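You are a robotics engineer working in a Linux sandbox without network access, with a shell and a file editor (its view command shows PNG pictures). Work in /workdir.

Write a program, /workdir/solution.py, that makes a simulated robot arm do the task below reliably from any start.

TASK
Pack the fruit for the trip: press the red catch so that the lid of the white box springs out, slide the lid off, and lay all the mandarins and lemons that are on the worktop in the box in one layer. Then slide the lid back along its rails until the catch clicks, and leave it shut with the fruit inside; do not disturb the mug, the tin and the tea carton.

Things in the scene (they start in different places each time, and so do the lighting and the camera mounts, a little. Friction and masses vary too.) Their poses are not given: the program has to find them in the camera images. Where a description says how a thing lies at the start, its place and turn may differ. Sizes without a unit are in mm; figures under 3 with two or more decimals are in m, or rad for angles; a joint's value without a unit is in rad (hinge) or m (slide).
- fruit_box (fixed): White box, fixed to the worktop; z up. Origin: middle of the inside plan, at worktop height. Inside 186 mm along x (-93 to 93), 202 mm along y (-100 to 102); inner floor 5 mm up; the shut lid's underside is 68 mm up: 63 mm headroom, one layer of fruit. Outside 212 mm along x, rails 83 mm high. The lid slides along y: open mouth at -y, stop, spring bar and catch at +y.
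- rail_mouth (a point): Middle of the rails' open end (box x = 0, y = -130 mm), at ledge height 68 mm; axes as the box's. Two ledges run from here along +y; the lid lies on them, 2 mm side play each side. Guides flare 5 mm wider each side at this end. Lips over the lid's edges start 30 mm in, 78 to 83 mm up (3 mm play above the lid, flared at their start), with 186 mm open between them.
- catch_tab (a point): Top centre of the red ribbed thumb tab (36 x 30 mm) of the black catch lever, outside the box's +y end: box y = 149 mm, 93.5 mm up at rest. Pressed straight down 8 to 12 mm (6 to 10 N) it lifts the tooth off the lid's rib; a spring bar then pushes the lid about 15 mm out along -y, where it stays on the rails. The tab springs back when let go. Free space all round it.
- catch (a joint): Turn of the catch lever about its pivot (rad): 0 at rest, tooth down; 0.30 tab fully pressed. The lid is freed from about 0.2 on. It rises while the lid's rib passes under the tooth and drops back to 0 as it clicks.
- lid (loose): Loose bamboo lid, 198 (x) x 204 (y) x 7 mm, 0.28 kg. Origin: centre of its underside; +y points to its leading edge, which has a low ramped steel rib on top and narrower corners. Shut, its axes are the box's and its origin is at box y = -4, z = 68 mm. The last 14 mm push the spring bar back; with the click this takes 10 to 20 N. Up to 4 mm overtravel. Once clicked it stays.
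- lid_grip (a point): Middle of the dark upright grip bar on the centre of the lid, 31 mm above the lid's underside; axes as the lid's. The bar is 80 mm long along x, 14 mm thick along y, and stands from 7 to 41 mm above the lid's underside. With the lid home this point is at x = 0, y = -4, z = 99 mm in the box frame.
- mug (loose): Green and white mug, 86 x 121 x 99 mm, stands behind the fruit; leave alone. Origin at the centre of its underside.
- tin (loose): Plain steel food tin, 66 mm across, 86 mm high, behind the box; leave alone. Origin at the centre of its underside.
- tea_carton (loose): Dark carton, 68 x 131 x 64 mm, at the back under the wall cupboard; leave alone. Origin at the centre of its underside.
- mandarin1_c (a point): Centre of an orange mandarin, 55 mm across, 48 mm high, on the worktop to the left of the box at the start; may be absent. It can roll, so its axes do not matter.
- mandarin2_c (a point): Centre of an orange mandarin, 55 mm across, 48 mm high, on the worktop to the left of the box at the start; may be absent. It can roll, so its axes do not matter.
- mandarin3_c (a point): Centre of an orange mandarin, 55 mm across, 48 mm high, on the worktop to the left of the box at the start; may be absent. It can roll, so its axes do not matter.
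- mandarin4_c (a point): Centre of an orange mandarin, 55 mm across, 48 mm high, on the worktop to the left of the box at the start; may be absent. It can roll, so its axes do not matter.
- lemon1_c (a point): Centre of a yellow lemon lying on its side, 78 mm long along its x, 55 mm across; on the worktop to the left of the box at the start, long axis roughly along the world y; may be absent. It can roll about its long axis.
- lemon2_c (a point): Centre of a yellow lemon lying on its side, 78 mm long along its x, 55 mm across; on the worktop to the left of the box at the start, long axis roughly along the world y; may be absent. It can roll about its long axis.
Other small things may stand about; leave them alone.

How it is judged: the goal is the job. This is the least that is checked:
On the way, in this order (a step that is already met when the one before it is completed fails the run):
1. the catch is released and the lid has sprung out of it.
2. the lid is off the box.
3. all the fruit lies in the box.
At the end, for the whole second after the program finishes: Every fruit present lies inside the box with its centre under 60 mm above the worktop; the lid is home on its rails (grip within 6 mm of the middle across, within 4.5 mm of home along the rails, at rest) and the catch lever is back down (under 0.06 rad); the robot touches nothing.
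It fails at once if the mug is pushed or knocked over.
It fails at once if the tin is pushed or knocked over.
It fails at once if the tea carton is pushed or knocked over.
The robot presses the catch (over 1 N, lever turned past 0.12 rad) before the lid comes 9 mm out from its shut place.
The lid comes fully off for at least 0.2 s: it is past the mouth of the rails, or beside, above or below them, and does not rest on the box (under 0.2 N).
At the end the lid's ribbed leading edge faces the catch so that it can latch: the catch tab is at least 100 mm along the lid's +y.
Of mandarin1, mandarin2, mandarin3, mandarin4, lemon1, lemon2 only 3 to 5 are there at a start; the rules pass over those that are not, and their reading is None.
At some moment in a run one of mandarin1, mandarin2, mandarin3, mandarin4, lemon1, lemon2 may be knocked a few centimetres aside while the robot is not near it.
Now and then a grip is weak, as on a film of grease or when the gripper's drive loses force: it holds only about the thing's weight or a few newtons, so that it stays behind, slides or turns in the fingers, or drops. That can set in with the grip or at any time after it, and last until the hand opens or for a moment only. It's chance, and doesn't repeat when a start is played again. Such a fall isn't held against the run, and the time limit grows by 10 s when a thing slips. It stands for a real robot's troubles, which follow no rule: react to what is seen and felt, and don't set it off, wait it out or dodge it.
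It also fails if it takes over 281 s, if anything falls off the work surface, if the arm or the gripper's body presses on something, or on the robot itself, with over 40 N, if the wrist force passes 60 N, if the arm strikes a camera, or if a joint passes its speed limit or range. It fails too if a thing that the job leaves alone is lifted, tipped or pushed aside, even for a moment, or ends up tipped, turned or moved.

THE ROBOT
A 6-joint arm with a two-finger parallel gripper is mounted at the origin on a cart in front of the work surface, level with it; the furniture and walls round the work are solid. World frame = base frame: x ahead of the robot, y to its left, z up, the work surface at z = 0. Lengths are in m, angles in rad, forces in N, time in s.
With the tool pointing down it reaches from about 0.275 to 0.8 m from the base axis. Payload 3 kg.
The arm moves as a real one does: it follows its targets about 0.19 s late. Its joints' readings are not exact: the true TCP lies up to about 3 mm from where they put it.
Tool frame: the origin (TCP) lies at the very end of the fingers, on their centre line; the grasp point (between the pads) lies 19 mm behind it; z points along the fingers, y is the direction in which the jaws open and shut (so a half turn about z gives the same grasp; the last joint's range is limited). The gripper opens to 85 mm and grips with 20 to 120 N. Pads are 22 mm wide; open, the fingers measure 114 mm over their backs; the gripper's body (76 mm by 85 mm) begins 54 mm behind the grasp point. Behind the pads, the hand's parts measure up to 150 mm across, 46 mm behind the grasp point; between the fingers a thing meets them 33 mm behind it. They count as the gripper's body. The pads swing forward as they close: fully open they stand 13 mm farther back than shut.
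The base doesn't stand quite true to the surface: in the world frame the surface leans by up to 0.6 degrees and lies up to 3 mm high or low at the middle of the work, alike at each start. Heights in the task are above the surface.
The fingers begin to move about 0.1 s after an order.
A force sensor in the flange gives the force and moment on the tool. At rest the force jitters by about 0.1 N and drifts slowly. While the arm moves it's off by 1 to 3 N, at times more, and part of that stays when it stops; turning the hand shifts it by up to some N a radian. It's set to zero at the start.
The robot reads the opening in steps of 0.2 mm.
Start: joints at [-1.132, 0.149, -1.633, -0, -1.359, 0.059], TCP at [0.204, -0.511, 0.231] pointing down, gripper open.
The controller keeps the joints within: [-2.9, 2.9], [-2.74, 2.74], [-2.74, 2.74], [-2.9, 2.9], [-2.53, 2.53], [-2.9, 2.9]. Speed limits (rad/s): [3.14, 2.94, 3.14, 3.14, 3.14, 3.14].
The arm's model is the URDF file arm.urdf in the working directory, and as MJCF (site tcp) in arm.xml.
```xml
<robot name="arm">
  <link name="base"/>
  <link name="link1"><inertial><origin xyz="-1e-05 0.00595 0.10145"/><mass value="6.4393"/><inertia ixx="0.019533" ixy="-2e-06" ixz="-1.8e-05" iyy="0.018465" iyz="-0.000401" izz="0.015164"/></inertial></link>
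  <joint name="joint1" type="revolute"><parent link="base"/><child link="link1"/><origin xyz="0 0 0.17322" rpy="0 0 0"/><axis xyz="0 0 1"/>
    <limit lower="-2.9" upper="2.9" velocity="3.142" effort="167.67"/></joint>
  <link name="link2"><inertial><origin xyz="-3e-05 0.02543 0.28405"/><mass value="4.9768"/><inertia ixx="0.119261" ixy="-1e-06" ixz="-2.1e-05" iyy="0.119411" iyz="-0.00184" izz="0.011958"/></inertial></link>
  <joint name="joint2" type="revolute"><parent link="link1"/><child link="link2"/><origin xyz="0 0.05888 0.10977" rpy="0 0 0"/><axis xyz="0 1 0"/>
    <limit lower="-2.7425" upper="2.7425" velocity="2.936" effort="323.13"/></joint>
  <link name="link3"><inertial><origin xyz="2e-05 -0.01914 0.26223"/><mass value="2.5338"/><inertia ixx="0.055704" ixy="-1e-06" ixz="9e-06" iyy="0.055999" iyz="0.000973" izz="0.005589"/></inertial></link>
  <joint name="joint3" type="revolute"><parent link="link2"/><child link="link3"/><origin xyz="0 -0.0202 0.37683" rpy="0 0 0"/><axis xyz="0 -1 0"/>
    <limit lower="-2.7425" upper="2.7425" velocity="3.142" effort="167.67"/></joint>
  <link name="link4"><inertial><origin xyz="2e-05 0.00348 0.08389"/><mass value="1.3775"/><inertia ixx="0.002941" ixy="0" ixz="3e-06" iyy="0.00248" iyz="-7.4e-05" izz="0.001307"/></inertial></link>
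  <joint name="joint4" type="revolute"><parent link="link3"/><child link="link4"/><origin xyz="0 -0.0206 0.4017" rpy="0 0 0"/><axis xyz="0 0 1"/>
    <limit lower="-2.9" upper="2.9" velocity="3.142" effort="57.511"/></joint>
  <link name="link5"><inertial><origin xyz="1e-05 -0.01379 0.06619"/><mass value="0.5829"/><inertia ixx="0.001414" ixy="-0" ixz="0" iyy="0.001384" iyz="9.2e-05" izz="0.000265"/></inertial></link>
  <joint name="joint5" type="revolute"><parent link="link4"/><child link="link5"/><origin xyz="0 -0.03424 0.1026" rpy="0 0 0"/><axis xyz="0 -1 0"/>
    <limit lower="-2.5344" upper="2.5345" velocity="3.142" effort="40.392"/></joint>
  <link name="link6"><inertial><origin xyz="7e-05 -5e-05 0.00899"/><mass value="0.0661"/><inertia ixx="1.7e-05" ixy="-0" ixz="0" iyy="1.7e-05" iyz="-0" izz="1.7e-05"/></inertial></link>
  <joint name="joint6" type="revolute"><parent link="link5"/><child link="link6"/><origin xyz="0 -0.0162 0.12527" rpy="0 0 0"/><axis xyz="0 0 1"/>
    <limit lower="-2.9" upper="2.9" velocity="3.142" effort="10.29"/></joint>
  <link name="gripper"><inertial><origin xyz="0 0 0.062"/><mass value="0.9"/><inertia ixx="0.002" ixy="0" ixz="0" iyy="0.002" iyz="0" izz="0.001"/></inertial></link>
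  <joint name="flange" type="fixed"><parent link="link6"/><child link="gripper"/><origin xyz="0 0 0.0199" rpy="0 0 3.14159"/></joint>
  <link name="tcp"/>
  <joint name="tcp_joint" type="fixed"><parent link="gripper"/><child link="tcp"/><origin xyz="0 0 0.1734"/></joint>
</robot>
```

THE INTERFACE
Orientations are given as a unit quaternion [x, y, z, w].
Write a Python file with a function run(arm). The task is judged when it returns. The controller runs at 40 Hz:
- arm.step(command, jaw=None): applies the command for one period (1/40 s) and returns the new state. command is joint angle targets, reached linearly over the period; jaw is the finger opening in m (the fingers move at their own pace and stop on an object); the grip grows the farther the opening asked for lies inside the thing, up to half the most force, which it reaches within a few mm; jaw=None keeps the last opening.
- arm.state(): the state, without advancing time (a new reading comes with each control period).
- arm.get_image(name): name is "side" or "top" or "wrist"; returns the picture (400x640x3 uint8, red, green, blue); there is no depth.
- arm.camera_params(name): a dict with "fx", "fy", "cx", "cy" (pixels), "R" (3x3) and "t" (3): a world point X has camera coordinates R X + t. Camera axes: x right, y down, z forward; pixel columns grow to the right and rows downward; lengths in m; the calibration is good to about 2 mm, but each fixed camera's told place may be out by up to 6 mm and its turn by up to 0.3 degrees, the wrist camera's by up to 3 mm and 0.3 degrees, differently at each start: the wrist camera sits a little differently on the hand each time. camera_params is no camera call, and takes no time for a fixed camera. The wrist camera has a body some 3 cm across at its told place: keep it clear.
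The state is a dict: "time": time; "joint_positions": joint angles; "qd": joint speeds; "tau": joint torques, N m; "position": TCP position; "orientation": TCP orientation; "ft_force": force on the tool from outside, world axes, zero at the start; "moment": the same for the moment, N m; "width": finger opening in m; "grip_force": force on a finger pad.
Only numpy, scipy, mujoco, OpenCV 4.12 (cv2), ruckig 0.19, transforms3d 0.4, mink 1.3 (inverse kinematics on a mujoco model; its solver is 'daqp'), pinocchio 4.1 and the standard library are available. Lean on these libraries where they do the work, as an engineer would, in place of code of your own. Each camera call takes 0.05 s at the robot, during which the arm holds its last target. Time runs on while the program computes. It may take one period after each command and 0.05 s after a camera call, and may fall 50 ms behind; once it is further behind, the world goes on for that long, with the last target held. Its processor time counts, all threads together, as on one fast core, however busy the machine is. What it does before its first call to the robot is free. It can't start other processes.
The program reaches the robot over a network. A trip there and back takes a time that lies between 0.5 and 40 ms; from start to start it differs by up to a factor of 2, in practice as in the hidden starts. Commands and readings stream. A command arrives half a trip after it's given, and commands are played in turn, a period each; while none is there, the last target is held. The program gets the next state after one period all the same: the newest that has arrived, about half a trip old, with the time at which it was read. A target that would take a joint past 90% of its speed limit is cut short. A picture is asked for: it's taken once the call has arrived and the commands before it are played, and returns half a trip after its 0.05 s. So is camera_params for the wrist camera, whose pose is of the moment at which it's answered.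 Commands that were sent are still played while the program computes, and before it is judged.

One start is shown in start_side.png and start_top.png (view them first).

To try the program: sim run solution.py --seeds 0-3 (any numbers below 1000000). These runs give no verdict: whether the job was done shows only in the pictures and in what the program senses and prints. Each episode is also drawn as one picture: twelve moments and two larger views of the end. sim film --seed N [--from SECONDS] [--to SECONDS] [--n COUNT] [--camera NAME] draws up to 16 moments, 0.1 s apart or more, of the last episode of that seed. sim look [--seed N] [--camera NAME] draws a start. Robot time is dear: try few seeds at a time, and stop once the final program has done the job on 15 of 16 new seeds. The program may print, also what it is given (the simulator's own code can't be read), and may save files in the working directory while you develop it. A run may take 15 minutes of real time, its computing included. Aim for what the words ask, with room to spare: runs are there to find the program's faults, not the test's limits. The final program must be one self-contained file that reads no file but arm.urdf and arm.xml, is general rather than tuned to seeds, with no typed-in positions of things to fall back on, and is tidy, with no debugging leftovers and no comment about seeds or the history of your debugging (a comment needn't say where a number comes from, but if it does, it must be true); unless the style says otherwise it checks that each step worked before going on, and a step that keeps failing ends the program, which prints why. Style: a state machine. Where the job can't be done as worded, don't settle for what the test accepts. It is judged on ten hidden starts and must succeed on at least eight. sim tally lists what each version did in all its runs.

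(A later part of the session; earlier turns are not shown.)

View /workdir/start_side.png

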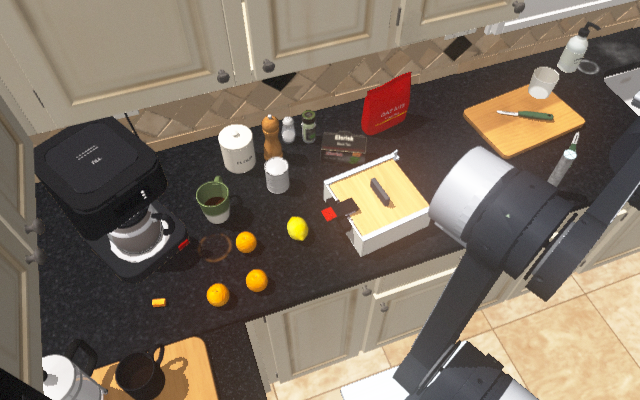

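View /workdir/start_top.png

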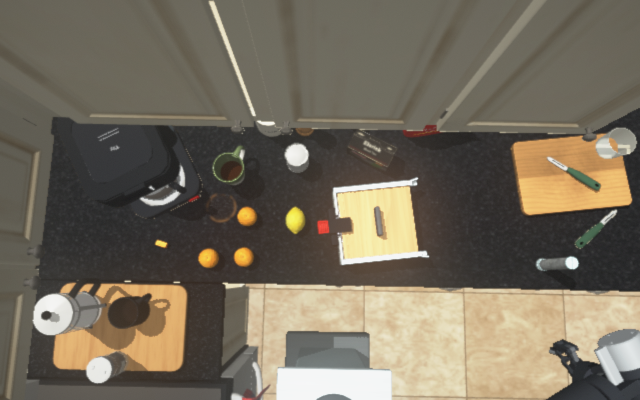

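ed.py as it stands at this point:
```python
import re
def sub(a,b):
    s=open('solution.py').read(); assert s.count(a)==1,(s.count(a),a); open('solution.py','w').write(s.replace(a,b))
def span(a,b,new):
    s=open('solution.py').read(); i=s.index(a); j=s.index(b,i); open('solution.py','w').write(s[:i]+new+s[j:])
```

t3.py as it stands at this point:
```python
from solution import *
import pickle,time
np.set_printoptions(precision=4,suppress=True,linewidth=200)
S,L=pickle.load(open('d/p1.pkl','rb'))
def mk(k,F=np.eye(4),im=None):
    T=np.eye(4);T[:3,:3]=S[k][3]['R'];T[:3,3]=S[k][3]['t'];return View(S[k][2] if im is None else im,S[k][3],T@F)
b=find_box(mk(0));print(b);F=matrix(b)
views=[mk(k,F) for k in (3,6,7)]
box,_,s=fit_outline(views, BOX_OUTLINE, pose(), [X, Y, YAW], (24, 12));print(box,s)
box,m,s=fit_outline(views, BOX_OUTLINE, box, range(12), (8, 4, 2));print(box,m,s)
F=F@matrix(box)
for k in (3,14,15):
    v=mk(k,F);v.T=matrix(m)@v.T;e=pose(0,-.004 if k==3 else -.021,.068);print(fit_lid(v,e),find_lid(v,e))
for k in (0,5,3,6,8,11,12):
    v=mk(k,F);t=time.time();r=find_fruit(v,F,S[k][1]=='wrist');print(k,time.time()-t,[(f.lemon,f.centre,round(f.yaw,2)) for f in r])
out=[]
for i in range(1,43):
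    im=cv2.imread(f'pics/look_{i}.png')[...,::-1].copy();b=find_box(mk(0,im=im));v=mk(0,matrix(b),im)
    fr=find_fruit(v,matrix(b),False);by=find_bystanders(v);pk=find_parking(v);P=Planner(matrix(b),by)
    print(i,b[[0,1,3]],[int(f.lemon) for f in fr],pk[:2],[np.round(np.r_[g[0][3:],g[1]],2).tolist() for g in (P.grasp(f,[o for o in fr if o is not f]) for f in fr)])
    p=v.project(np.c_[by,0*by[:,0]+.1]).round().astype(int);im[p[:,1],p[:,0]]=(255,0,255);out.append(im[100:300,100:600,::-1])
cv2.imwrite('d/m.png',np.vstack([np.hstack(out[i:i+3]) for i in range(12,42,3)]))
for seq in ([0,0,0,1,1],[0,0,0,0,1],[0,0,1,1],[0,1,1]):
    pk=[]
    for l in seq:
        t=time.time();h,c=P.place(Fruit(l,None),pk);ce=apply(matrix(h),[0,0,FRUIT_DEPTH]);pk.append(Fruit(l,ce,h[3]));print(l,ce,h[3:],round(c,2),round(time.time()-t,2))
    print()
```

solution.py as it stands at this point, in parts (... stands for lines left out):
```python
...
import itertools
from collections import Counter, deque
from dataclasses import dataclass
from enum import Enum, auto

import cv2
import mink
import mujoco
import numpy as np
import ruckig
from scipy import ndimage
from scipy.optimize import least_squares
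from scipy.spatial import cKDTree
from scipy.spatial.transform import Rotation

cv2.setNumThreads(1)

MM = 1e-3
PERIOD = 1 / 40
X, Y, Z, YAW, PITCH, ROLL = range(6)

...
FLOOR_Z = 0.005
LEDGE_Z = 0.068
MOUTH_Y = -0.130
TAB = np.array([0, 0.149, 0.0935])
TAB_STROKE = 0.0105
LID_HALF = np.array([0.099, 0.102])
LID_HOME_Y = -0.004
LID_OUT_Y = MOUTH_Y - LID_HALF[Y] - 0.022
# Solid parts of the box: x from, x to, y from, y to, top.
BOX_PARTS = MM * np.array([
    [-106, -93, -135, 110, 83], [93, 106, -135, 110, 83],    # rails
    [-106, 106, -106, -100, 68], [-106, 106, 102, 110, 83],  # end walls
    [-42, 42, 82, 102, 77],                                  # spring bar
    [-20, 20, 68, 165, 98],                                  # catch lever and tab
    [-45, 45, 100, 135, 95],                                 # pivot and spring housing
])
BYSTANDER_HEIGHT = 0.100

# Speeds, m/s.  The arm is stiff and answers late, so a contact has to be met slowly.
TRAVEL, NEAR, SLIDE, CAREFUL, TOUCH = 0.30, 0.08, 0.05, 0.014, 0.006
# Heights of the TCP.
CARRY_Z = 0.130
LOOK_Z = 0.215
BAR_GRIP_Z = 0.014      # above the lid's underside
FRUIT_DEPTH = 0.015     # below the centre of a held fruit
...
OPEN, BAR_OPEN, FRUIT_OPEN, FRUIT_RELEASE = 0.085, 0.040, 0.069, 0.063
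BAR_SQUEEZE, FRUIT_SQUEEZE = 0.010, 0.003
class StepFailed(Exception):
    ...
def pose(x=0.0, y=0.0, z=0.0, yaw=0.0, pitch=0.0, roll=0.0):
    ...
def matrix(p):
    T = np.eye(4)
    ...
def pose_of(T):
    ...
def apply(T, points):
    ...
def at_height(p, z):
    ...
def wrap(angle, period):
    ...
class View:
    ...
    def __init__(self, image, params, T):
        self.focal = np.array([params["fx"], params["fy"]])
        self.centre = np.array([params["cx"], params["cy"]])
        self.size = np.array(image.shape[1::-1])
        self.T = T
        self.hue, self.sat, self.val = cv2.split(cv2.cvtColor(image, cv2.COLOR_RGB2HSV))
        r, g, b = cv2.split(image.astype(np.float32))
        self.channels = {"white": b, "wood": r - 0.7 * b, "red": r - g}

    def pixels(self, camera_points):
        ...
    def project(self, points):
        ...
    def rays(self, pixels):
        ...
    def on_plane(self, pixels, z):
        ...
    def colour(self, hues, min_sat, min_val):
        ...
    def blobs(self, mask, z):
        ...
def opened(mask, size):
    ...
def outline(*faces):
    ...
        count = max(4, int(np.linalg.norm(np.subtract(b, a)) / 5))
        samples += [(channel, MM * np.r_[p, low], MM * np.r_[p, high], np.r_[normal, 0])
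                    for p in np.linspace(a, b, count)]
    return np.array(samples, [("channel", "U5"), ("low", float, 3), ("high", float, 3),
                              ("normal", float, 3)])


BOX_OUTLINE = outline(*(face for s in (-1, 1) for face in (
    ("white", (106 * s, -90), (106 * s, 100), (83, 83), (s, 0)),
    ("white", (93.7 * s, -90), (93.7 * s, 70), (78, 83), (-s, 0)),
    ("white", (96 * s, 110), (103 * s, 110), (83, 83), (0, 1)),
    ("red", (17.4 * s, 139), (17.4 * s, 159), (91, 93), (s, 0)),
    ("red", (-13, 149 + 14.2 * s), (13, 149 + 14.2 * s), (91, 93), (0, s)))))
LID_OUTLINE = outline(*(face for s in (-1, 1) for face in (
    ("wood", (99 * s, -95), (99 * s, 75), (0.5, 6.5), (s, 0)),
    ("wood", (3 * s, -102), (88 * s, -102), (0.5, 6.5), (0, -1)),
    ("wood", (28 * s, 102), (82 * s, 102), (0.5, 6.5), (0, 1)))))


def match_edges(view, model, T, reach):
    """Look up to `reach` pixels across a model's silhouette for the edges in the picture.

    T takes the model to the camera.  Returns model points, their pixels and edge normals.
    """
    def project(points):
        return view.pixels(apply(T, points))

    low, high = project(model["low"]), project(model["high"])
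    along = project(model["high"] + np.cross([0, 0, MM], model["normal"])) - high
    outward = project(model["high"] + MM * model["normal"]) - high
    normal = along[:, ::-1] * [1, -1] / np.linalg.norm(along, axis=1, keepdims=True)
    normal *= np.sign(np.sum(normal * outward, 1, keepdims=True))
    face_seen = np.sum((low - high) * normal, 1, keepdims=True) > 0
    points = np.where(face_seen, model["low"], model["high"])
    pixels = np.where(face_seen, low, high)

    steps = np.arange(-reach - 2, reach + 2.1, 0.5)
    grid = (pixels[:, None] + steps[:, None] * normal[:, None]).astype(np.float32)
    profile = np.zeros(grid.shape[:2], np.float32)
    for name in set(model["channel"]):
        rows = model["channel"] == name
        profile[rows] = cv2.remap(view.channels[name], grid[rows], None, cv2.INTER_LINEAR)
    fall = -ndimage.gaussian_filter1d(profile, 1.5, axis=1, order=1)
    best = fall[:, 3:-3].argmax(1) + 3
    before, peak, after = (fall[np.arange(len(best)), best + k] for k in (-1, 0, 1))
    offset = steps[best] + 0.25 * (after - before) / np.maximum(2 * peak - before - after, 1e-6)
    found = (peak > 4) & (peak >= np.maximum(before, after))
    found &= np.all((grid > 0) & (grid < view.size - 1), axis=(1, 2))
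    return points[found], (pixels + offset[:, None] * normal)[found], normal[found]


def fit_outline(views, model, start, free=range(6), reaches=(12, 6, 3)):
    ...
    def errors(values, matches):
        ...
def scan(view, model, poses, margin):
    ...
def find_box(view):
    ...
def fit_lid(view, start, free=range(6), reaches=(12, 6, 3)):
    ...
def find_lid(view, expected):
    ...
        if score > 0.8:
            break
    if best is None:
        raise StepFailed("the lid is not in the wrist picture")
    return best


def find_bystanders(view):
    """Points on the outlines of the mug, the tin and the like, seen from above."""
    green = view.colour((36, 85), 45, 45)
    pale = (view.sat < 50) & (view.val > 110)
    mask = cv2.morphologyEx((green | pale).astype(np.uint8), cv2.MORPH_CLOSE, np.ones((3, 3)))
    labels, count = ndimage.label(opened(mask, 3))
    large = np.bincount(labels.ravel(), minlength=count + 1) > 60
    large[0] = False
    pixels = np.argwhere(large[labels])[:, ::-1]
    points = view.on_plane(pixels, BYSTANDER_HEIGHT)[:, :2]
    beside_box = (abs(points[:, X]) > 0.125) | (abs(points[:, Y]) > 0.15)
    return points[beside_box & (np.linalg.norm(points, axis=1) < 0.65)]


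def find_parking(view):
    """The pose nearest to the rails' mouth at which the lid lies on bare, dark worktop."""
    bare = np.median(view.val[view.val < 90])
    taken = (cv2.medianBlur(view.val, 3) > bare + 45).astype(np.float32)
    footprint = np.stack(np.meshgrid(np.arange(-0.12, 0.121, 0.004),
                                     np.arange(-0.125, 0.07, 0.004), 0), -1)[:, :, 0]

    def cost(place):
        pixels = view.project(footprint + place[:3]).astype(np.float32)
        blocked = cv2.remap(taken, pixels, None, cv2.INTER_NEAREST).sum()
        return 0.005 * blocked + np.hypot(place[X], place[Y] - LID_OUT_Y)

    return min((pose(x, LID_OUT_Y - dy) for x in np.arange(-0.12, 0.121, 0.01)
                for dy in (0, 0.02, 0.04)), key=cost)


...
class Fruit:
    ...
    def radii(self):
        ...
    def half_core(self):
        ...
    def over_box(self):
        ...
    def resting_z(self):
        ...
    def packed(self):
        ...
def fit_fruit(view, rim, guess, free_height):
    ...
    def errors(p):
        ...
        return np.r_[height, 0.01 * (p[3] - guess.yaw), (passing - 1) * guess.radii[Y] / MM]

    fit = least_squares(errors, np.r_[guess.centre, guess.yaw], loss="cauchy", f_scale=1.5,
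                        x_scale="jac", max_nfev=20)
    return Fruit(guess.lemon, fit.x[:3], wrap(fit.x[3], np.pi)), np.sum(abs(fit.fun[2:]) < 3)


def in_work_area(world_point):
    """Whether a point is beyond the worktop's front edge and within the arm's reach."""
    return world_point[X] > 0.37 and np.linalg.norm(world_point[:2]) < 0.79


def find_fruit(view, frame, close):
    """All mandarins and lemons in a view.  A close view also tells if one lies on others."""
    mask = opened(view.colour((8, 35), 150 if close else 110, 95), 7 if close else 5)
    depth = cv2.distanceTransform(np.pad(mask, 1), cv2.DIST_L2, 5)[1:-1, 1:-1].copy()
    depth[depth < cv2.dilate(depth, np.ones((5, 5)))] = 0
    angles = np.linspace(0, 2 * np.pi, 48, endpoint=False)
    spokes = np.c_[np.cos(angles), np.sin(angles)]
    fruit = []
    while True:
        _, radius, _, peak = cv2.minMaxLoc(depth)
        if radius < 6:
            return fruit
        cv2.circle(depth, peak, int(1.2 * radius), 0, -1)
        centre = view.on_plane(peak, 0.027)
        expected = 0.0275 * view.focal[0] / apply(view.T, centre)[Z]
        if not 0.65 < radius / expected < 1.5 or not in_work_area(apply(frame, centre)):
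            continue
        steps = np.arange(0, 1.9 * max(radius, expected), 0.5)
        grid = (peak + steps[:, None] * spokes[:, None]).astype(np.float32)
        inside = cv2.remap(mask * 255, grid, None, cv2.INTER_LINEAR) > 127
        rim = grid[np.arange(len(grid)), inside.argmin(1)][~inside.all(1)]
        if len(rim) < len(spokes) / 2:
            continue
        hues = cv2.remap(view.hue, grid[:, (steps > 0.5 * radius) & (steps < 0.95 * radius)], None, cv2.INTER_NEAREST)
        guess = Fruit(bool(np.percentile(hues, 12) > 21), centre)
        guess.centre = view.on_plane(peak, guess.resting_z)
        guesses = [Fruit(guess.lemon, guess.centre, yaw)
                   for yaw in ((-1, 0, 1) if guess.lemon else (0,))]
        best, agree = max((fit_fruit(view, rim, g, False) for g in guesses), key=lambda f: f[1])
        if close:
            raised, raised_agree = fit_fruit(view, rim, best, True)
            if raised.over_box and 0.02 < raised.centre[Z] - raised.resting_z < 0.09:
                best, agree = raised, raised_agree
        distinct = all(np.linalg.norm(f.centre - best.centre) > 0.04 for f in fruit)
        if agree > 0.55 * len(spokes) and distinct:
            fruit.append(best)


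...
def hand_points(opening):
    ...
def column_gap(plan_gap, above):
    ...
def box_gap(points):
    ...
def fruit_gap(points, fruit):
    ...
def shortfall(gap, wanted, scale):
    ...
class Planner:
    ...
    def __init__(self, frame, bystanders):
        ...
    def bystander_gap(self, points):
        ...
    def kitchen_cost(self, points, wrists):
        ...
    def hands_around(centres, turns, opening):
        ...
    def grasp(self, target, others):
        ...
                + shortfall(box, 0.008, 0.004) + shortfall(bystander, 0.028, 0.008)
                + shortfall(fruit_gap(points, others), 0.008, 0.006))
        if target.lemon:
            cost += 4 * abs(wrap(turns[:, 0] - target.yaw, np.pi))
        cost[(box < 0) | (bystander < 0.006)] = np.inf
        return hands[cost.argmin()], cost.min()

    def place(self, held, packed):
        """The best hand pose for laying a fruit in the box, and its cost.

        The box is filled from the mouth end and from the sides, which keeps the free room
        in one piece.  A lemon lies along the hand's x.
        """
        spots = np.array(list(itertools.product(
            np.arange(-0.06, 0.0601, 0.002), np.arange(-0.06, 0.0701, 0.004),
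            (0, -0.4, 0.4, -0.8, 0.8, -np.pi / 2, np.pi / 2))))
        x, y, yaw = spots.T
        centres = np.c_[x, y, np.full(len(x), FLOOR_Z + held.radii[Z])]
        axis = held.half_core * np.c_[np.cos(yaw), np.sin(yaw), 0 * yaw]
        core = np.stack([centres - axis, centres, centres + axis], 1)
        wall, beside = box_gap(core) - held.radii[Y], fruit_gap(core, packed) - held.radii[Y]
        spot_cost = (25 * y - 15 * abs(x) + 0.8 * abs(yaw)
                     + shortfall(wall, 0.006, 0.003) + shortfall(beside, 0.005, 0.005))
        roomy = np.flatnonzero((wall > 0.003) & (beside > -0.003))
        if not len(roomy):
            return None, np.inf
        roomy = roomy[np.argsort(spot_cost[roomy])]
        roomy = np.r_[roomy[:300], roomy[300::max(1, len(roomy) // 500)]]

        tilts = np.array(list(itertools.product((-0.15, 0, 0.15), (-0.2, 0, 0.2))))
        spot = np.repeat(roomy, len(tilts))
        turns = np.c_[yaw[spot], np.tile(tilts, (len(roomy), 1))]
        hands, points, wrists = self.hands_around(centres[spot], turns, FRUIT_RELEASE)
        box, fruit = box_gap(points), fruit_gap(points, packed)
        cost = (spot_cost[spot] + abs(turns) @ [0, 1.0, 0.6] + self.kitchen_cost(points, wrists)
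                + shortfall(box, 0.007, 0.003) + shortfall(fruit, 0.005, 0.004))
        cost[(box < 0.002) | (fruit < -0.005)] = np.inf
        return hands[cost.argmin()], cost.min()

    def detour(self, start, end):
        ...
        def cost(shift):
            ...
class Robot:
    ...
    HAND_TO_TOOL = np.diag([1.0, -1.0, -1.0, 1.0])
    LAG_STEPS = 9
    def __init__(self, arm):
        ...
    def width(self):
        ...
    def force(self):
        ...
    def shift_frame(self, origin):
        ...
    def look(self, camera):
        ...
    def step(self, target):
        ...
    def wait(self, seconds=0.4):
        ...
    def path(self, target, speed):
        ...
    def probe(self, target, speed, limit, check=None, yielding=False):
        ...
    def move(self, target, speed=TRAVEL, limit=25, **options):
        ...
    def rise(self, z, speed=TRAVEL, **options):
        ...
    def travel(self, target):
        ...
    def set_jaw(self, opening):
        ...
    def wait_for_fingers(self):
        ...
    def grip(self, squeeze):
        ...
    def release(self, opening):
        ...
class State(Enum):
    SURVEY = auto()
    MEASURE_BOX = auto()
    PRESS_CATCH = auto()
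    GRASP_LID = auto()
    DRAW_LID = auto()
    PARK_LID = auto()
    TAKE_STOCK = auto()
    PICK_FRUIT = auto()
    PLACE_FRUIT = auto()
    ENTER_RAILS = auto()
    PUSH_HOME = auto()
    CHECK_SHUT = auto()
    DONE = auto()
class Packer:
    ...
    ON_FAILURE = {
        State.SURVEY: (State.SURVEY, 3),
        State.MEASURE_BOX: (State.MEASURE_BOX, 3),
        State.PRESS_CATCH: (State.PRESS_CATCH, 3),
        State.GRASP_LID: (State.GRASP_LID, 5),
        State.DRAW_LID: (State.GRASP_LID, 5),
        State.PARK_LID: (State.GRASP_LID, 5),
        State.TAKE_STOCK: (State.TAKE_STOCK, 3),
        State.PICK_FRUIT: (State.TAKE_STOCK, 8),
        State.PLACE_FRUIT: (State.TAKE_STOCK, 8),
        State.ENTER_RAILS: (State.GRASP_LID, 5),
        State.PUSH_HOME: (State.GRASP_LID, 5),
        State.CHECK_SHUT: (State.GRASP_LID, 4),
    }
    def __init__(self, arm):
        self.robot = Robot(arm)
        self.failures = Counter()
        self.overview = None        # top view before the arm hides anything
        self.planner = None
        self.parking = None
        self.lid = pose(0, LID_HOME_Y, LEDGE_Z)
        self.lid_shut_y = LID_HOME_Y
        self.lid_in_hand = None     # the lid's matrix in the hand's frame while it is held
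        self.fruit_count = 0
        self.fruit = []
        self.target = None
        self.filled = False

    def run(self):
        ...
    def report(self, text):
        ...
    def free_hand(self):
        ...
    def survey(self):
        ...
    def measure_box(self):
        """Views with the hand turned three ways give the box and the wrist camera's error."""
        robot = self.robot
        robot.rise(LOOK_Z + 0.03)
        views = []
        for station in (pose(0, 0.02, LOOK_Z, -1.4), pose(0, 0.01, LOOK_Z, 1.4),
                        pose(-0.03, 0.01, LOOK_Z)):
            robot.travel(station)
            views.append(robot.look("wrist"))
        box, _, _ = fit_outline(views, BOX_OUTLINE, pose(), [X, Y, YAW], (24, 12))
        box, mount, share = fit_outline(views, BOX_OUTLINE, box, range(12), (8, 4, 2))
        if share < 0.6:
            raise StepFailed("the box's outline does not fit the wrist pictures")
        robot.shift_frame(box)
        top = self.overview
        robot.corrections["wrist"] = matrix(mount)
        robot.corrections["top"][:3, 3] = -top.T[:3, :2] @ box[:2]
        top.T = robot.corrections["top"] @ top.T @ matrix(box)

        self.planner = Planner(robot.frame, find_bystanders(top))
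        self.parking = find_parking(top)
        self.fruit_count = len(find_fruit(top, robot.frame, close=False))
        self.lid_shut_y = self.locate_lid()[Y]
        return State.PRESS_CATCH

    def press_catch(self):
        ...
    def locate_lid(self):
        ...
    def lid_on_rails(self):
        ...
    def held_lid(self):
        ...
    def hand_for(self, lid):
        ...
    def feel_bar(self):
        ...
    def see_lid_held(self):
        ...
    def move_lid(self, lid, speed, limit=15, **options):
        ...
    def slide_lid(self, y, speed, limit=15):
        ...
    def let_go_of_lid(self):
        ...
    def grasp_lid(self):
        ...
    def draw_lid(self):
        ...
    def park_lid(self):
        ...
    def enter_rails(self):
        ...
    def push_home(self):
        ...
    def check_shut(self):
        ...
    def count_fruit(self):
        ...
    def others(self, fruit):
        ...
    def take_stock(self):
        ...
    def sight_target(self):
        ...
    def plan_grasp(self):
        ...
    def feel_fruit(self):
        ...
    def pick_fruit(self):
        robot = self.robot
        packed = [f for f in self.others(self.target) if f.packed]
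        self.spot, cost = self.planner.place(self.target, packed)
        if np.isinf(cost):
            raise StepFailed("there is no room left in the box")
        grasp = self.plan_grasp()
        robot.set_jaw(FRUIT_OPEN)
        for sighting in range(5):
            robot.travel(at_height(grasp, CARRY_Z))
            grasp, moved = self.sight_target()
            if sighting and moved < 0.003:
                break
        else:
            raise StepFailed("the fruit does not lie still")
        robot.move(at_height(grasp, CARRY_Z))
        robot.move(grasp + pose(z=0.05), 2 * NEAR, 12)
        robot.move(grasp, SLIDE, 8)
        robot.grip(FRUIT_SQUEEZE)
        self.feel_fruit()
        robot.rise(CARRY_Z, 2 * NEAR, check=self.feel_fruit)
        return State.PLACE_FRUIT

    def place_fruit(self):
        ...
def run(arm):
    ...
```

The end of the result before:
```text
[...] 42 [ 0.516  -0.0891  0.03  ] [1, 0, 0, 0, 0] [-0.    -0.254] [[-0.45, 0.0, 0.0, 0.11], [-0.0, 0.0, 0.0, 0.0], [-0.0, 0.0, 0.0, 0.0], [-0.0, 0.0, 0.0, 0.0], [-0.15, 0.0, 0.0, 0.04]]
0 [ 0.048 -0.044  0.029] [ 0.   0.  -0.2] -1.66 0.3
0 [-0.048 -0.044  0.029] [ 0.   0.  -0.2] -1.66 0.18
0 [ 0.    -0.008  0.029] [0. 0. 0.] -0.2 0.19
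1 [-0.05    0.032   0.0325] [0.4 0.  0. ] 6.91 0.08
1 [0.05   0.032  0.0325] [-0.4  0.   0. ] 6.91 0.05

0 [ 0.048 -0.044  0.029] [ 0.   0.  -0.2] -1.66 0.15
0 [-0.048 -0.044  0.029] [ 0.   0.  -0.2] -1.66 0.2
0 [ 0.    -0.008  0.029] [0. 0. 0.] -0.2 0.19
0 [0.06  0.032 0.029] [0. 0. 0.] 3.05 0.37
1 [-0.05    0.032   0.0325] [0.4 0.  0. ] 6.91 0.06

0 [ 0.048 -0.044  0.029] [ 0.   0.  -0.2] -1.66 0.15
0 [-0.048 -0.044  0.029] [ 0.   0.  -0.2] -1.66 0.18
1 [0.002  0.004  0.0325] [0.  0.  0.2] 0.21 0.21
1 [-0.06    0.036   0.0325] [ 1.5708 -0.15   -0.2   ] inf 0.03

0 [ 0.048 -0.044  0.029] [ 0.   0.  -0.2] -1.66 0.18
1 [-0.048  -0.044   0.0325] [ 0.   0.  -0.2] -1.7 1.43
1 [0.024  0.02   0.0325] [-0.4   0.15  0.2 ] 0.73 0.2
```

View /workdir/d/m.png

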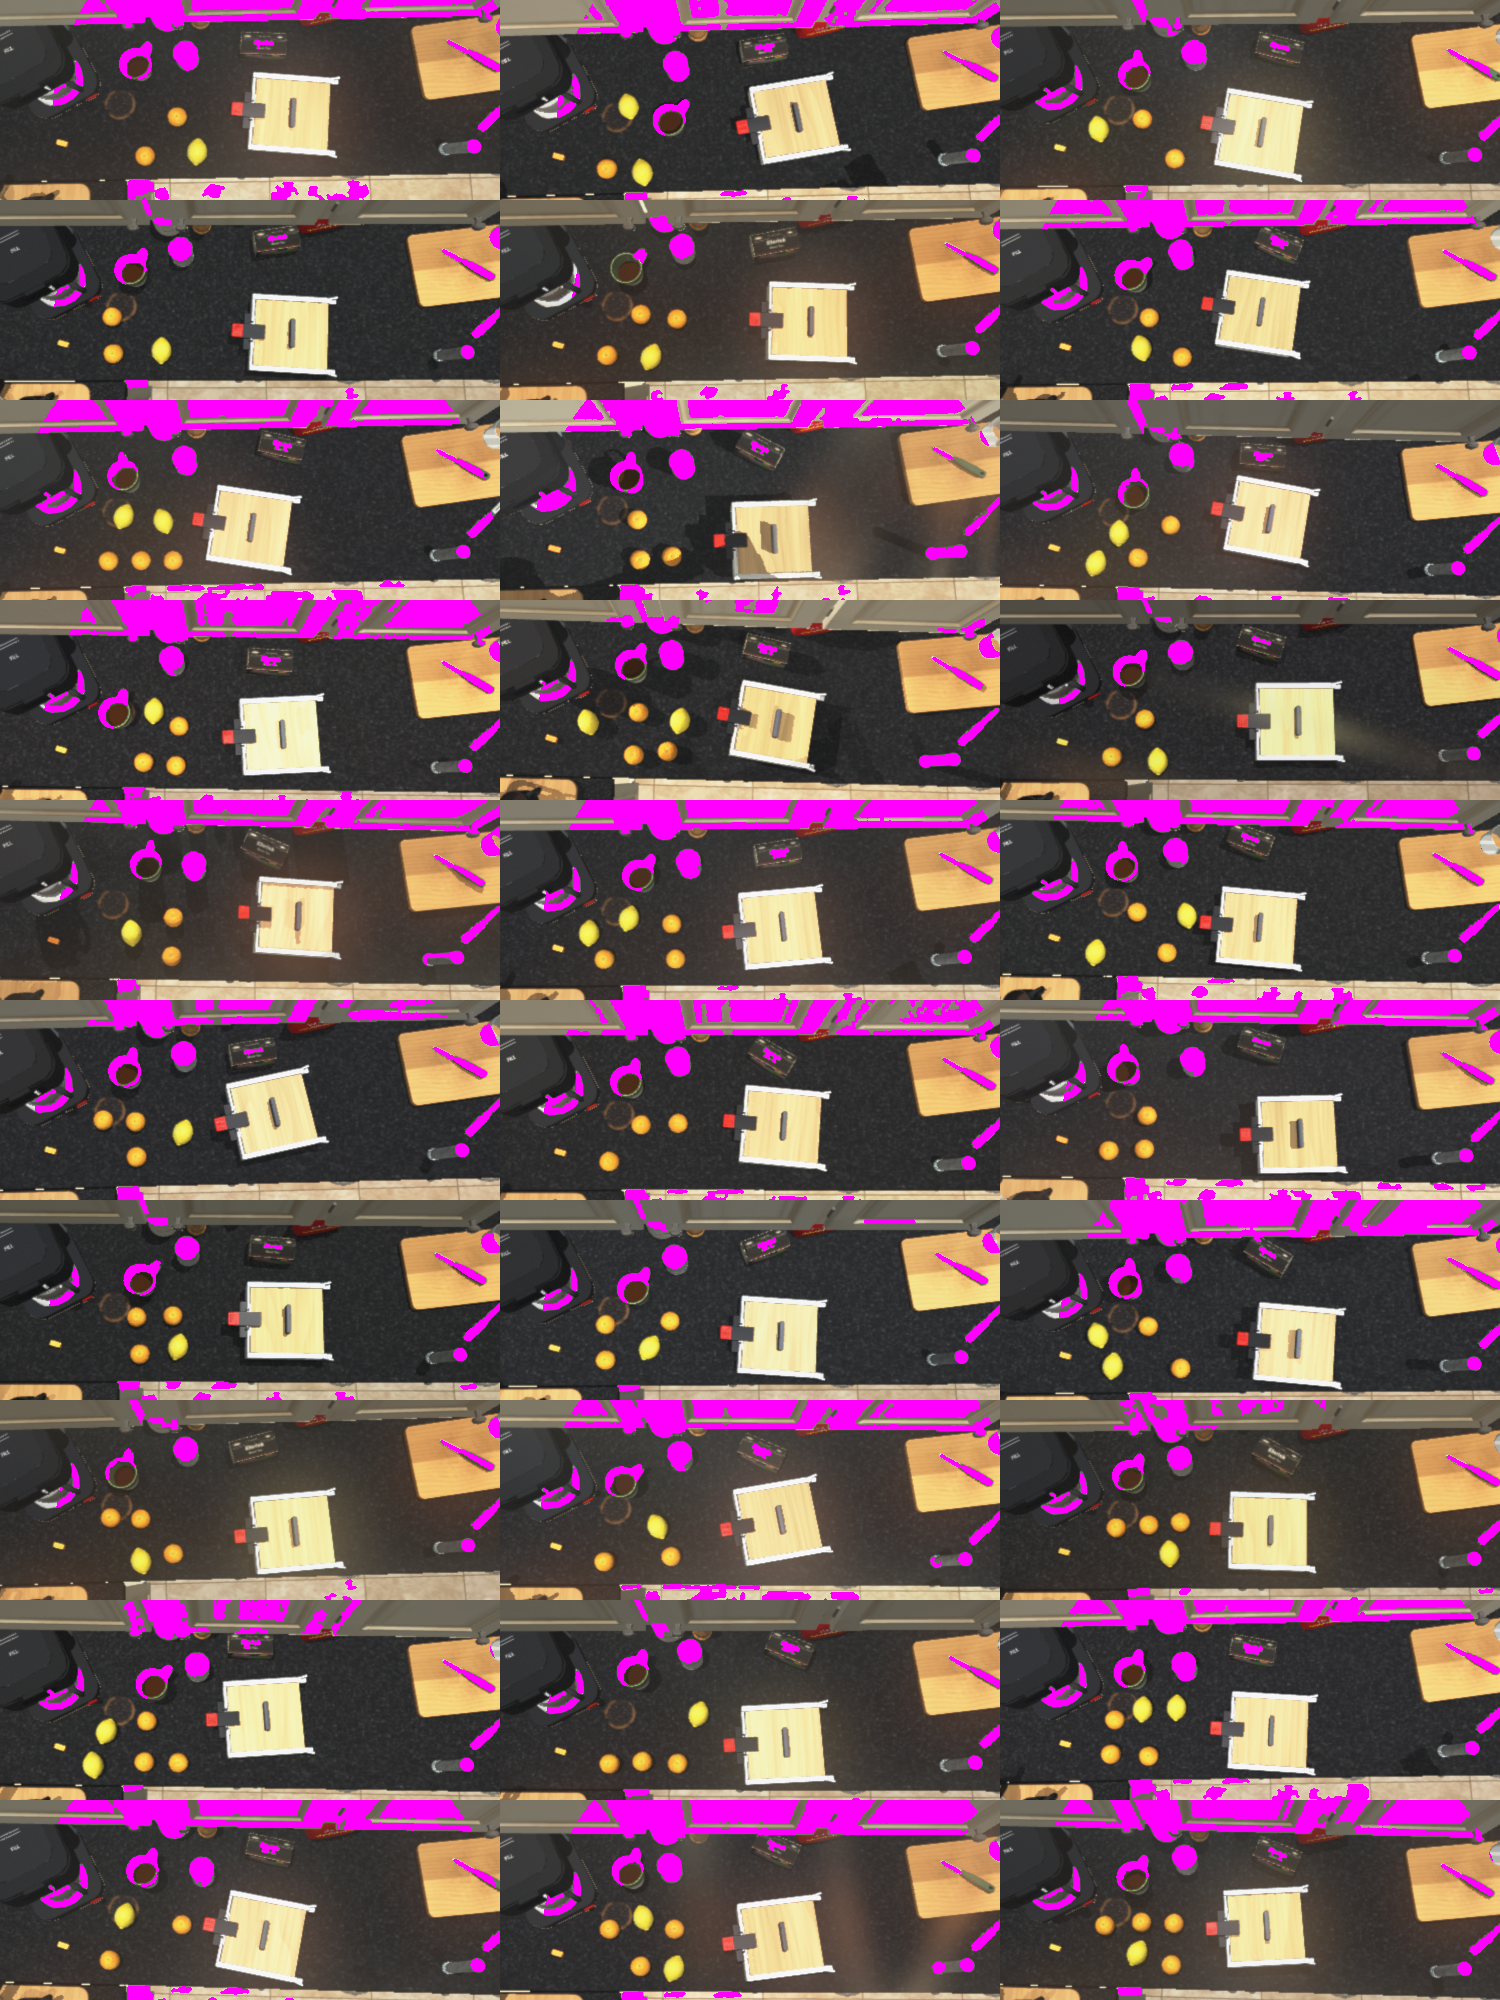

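```bash
cd /workdir; cat > t5.py <<'E'
exec(open('t3.py').read().split('for k in (3,14,15)')[0])
def prof(k,ch,x,z,y0,y1):
    v=mk(k,F);v.T=matrix(m)@v.T;y=np.arange(y0,y1,.25);o=0
    for dx in (-1,0,1): o=o+cv2.remap(v.channels[ch],v.project(np.c_[0*y+x+dx,y,0*y+z]*MM).astype('f4')[None],None,cv2.INTER_LINEAR)[0]/3
    g=ndimage.gaussian_filter1d(o,3,order=1);a=abs(g);i=np.flatnonzero((a>=ndimage.maximum_filter1d(a,9))&(a>2));return [(float(y[j]),round(float(g[j]))) for j in i]
for k in (3,6,7,14,15):
    print(k,'trail',prof(k,'wood',20,75,-140,-90),'lead',prof(k,'wood',60,75,70,115),'bar',prof(k,'wood',20,106,-40,15),'ledge',prof(k,'white',96,68,-145,-120),'tab',prof(k,'red',0,93,120,175),'wall',prof(k,'white',60,78,95,120))
v=mk(14,F);v.T=matrix(m)@v.T
print(prof(14,'white',33,72,60,110),prof(3,'wood',0,90,50,110))
E
python3 t5.py
```

```text
[ 0.5655 -0.052   0.      0.1782  0.      0.    ]
[-0.0008 -0.0074  0.     -0.0051  0.      0.    ] 0.536144578313253
[-0.0009 -0.0098  0.0032 -0.0071  0.0045  0.0061] [-0.0017 -0.      0.     -0.0005 -0.0007 -0.0012] 0.9799196787148594
3 trail [(-102.5, 10)] lead [(100.25, -10), (105.25, 2), (111.5, -5)] bar [(-7.75, -10), (6.0, 5), (10.5, 3)] ledge [(-125.5, 18)] tab [(134.0, 23), (162.75, -24)] wall [(98.25, -3), (104.75, 12), (110.25, -19)]
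6 trail [(-105.75, 9), (-102.75, 11)] lead [(100.0, -10), (105.5, 2), (112.5, -7)] bar [(-10.5, -9), (5.5, 8)] ledge [] tab [(134.0, 20), (163.0, -20)] wall [(104.5, 10), (110.5, -17)]
7 trail [(-102.5, 11)] lead [(100.25, -10), (104.0, 2), (110.5, -4)] bar [(-7.25, -11), (13.75, 5)] ledge [(-121.5, 3)] tab [(134.5, 22), (158.5, -30)] wall [(101.5, -3), (104.5, 13), (110.25, -20)]
14 trail [(-120.25, 11)] lead [(82.0, -12), (106.0, 4), (112.25, -8)] bar [(-26.0, -12), (-12.5, 7), (-8.25, 4)] ledge [(-125.5, 19), (-122.75, -11)] tab [(133.25, 15), (154.5, -2), (160.75, -15)] wall [(104.5, 12), (110.25, -22)]
15 trail [(-119.5, 14)] lead [(81.25, -16), (107.0, 4), (112.75, -9)] bar [(-35.75, -2), (-33.0, 3), (-26.25, -11), (-12.5, 8), (-9.75, 5), (-6.25, -3)] ledge [(-125.25, 13), (-123.25, -5)] tab [(132.0, 11), (134.25, -12)] wall [(104.5, 10), (110.0, -20)]
[(82.75, -5), (87.25, 13), (105.75, -10), (108.0, 12)] [(70.5, -12)]
```

```bash
cd /workdir; python3 - <<'E'
from ed import *
span('BOX_OUTLINE = ','def match_edges','''# Edges as the cameras show them; rounded ones lie a little inside their nominal places.
BOX_OUTLINE = outline(*(face for s in (-1, 1) for face in (
    ("white", (106 * s, -92), (106 * s, 100), (83, 83), (s, 0)),
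    ("white", (93.7 * s, -92), (93.7 * s, 70), (78, 83), (-s, 0)),
    ("white", (96 * s, 107.2), (103 * s, 107.2), (83, 83), (0, 1)),
    ("red", (17.4 * s, 136), (17.4 * s, 156), (91, 93), (s, 0)),
    ("red", (-13, 146 + 14.2 * s), (13, 146 + 14.2 * s), (91, 93), (0, s)))))
LID_OUTLINE = outline(*(face for s in (-1, 1) for face in (
    ("wood", (98.4 * s, -95), (98.4 * s, 75), (1, 7), (s, 0)),
    ("wood", (3 * s, -101.4), (88 * s, -101.4), (1, 7), (0, -1)),
    ("wood", (28 * s, 101.4), (82 * s, 101.4), (1, 7), (0, 1)))))


''')
span('def find_bystanders','def find_parking','''def in_work_area(world_points):
    """Whether points are beyond the worktop's front edge and within the arm's reach."""
    return (world_points[..., X] > 0.385) & (np.linalg.norm(world_points[..., :2], axis=-1) < 0.79)


def find_bystanders(view, frame):
    """Points that cover the mug, the tin and other pale or green things, seen from above."""
    cell = 0.002
    plan = np.stack(np.meshgrid(np.arange(-0.3, 0.4, cell), np.arange(-0.5, 0.75, cell),
                                BYSTANDER_HEIGHT), -1)[:, :, 0]
    pixels = view.project(plan).astype(np.float32)
    reachable = in_work_area(apply(frame, plan) - [0.015, 0, 0])
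    beside_box = (abs(plan[..., X]) > 0.125) | (abs(plan[..., Y]) > 0.15)

    def from_above(picture):
        return cv2.remap(picture.astype(np.float32), pixels, None, cv2.INTER_LINEAR)

    def ring(radius):
        kernel = cv2.circle(np.zeros((61, 61), np.float32), (30, 30), round(radius / cell), 1)
        return kernel / kernel.sum()

    green = np.clip(from_above(view.channels["green"]), 0, 20)
    rim = cv2.filter2D(green, -1, ring(0.039) - ring(0.052)) * (reachable & beside_box)
    mug = plan[np.unravel_index(rim.argmax(), rim.shape)]
    coloured = view.colour((36, 85), 45, 45) | ((view.sat < 50) & (view.val > 110))
    taken = (opened(from_above(coloured) > 0.5, 5) > 0) & reachable & beside_box
    return plan[taken | (np.linalg.norm(plan - mug, axis=-1) < 0.043)][:, :2]


''')
span('''def in_work_area(world_point):''','def find_fruit','')
sub('"red": r - g}','"red": r - g,\n                         "green": 1.1 * g - np.maximum(r, b) - 0.1 * b}')
sub('find_bystanders(top)','find_bystanders(top, robot.frame)')
sub('def place(self, held, packed):','def place(self, held, packed, total):')
span('        The box is filled from the mouth','        spots = ','''        The fruit goes as near to the first free slot as the others, which may have rolled,
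        allow.  A lemon lies along the hand's x.
        """
        slots = SLOTS_FOR_FOUR if total <= 4 else SLOTS_FOR_FIVE
        free = list(range(len(slots)))
        if 0 < len(packed) < len(slots):
            distances = cdist([f.centre[:2] for f in packed], slots, "sqeuclidean")
            free = np.setdiff1d(free, linear_sum_assignment(distances)[1])
        slot = slots[free[-1] if held.lemon and total > 4 else free[0]]
''')
sub('25 * y - 15 * abs(x) + 0.8 * abs(yaw)','100 * np.hypot(x - slot[X], y - slot[Y]) + 1.5 * abs(yaw)')
sub('import least_squares','import least_squares, linear_sum_assignment')
sub('import cKDTree\n','import cKDTree\nfrom scipy.spatial.distance import cdist\n')
sub('BYSTANDER_HEIGHT = 0.100\n','''# Where the fruit should lie: two rows, with room for a finger between them.
SLOTS_FOR_FOUR = MM * np.array([[46, -50], [-46, -50], [46, 26], [-46, 26]])
SLOTS_FOR_FIVE = MM * np.array([[60, -52], [-60, -52], [0, -52], [46, 26], [-46, 26]])
BYSTANDER_HEIGHT = 0.100
''')
sub('np.arange(-0.06, 0.0701, 0.004)','np.arange(-0.06, 0.0701, 0.002)')
sub('(-0.15, 0, 0.15), (-0.2, 0, 0.2))))\n        spot','(-0.2, -0.1, 0, 0.1, 0.2), (-0.24, 0, 0.18))))\n        spot')
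sub('[-106, -93, -135, 110, 83], [93, 106, -135, 110, 83]','[-106, -93, -135, 108, 83], [93, 106, -135, 108, 83]')
sub('[-106, 106, 102, 110, 83]','[-106, 106, 102, 108, 83]')
sub('[-42, 42, 82, 102, 77]','[-42, 42, 84, 102, 77]')
sub("        self.target = None\n","        self.target = None\n        self.spot = None            # hand pose at which the target is to be laid down\n")
sub('self.planner.place(self.target, packed)','self.planner.place(self.target, packed, self.fruit_count)')
E
sed -i "s/find_bystanders(v)/find_bystanders(v,matrix(b))/; s/None),pk)/None),pk,len(seq))/; s/im\[p\[:,1\],p\[:,0\]\]=(255,0,255)/im[p[:,1],p[:,0],2]=255/" t3.py; python3 t3.py | (head -5; tail -22)
```

View /workdir/d/m.png

```text
[ 0.565  -0.0492  0.      0.1782  0.      0.    ]
[-0.0008 -0.0075  0.     -0.0052  0.      0.    ] 0.5240963855421686
[-0.0009 -0.0097  0.0032 -0.0071  0.0048  0.0067] [-0.0017 -0.0001  0.     -0.0005 -0.0007 -0.0013] 0.9819277108433735
(array([ 0.    , -0.0043,  0.0676,  0.0029, -0.0011, -0.    ]), np.float64(1.0)) [ 0.     -0.0042  0.068   0.0027  0.      0.    ]
(array([-0.    , -0.0221,  0.0672,  0.0025, -0.0015, -0.0001]), np.float64(0.9814814814814815)) [ 0.     -0.0219  0.068   0.0018  0.      0.    ]
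42 [ 0.5159 -0.0862  0.03  ] [1, 0, 0, 0, 0] [-0.    -0.254] [[-0.45, 0.0, 0.0, 0.11], [-0.0, 0.0, 0.0, 0.0], [-0.0, 0.0, 0.0, 0.0], [-0.0, 0.0, 0.0, 0.0], [-0.15, 0.0, 0.0, 0.04]]
0 [ 0.058 -0.046  0.029] [ 0.   -0.2  -0.24] 1.09 1.65
0 [-0.058 -0.046  0.029] [ 0.    0.2  -0.24] 1.09 0.59
0 [ 0.    -0.046  0.029] [ 0.    0.   -0.24] 0.94 0.55
1 [-0.046   0.026   0.0325] [0.4 0.  0. ] 0.6 0.52
1 [0.046  0.026  0.0325] [-0.4  0.   0. ] 0.6 0.47

0 [ 0.058 -0.046  0.029] [ 0.   -0.2  -0.24] 1.09 0.27
0 [-0.058 -0.046  0.029] [ 0.    0.2  -0.24] 1.09 1.26
0 [ 0.    -0.046  0.029] [ 0.    0.   -0.24] 0.94 0.37
0 [0.044 0.028 0.029] [-0.4   0.1   0.18] 1.26 0.4
1 [-0.046   0.026   0.0325] [0.4 0.  0. ] 0.6 0.61

0 [ 0.046 -0.046  0.029] [ 0.    0.   -0.24] 0.58 0.29
0 [-0.046 -0.046  0.029] [ 0.    0.   -0.24] 0.58 0.5
1 [0.046  0.03   0.0325] [-0.4  0.   0. ] 1.14 0.33
1 [-0.046   0.03    0.0325] [0.4 0.  0. ] 1.14 0.38

0 [ 0.046 -0.046  0.029] [ 0.    0.   -0.24] 0.58 0.29
1 [-0.046  -0.05    0.0325] [ 0.    0.   -0.24] 0.26 0.38
1 [0.046  0.03   0.0325] [-0.4  0.   0. ] 1.14 0.37
```

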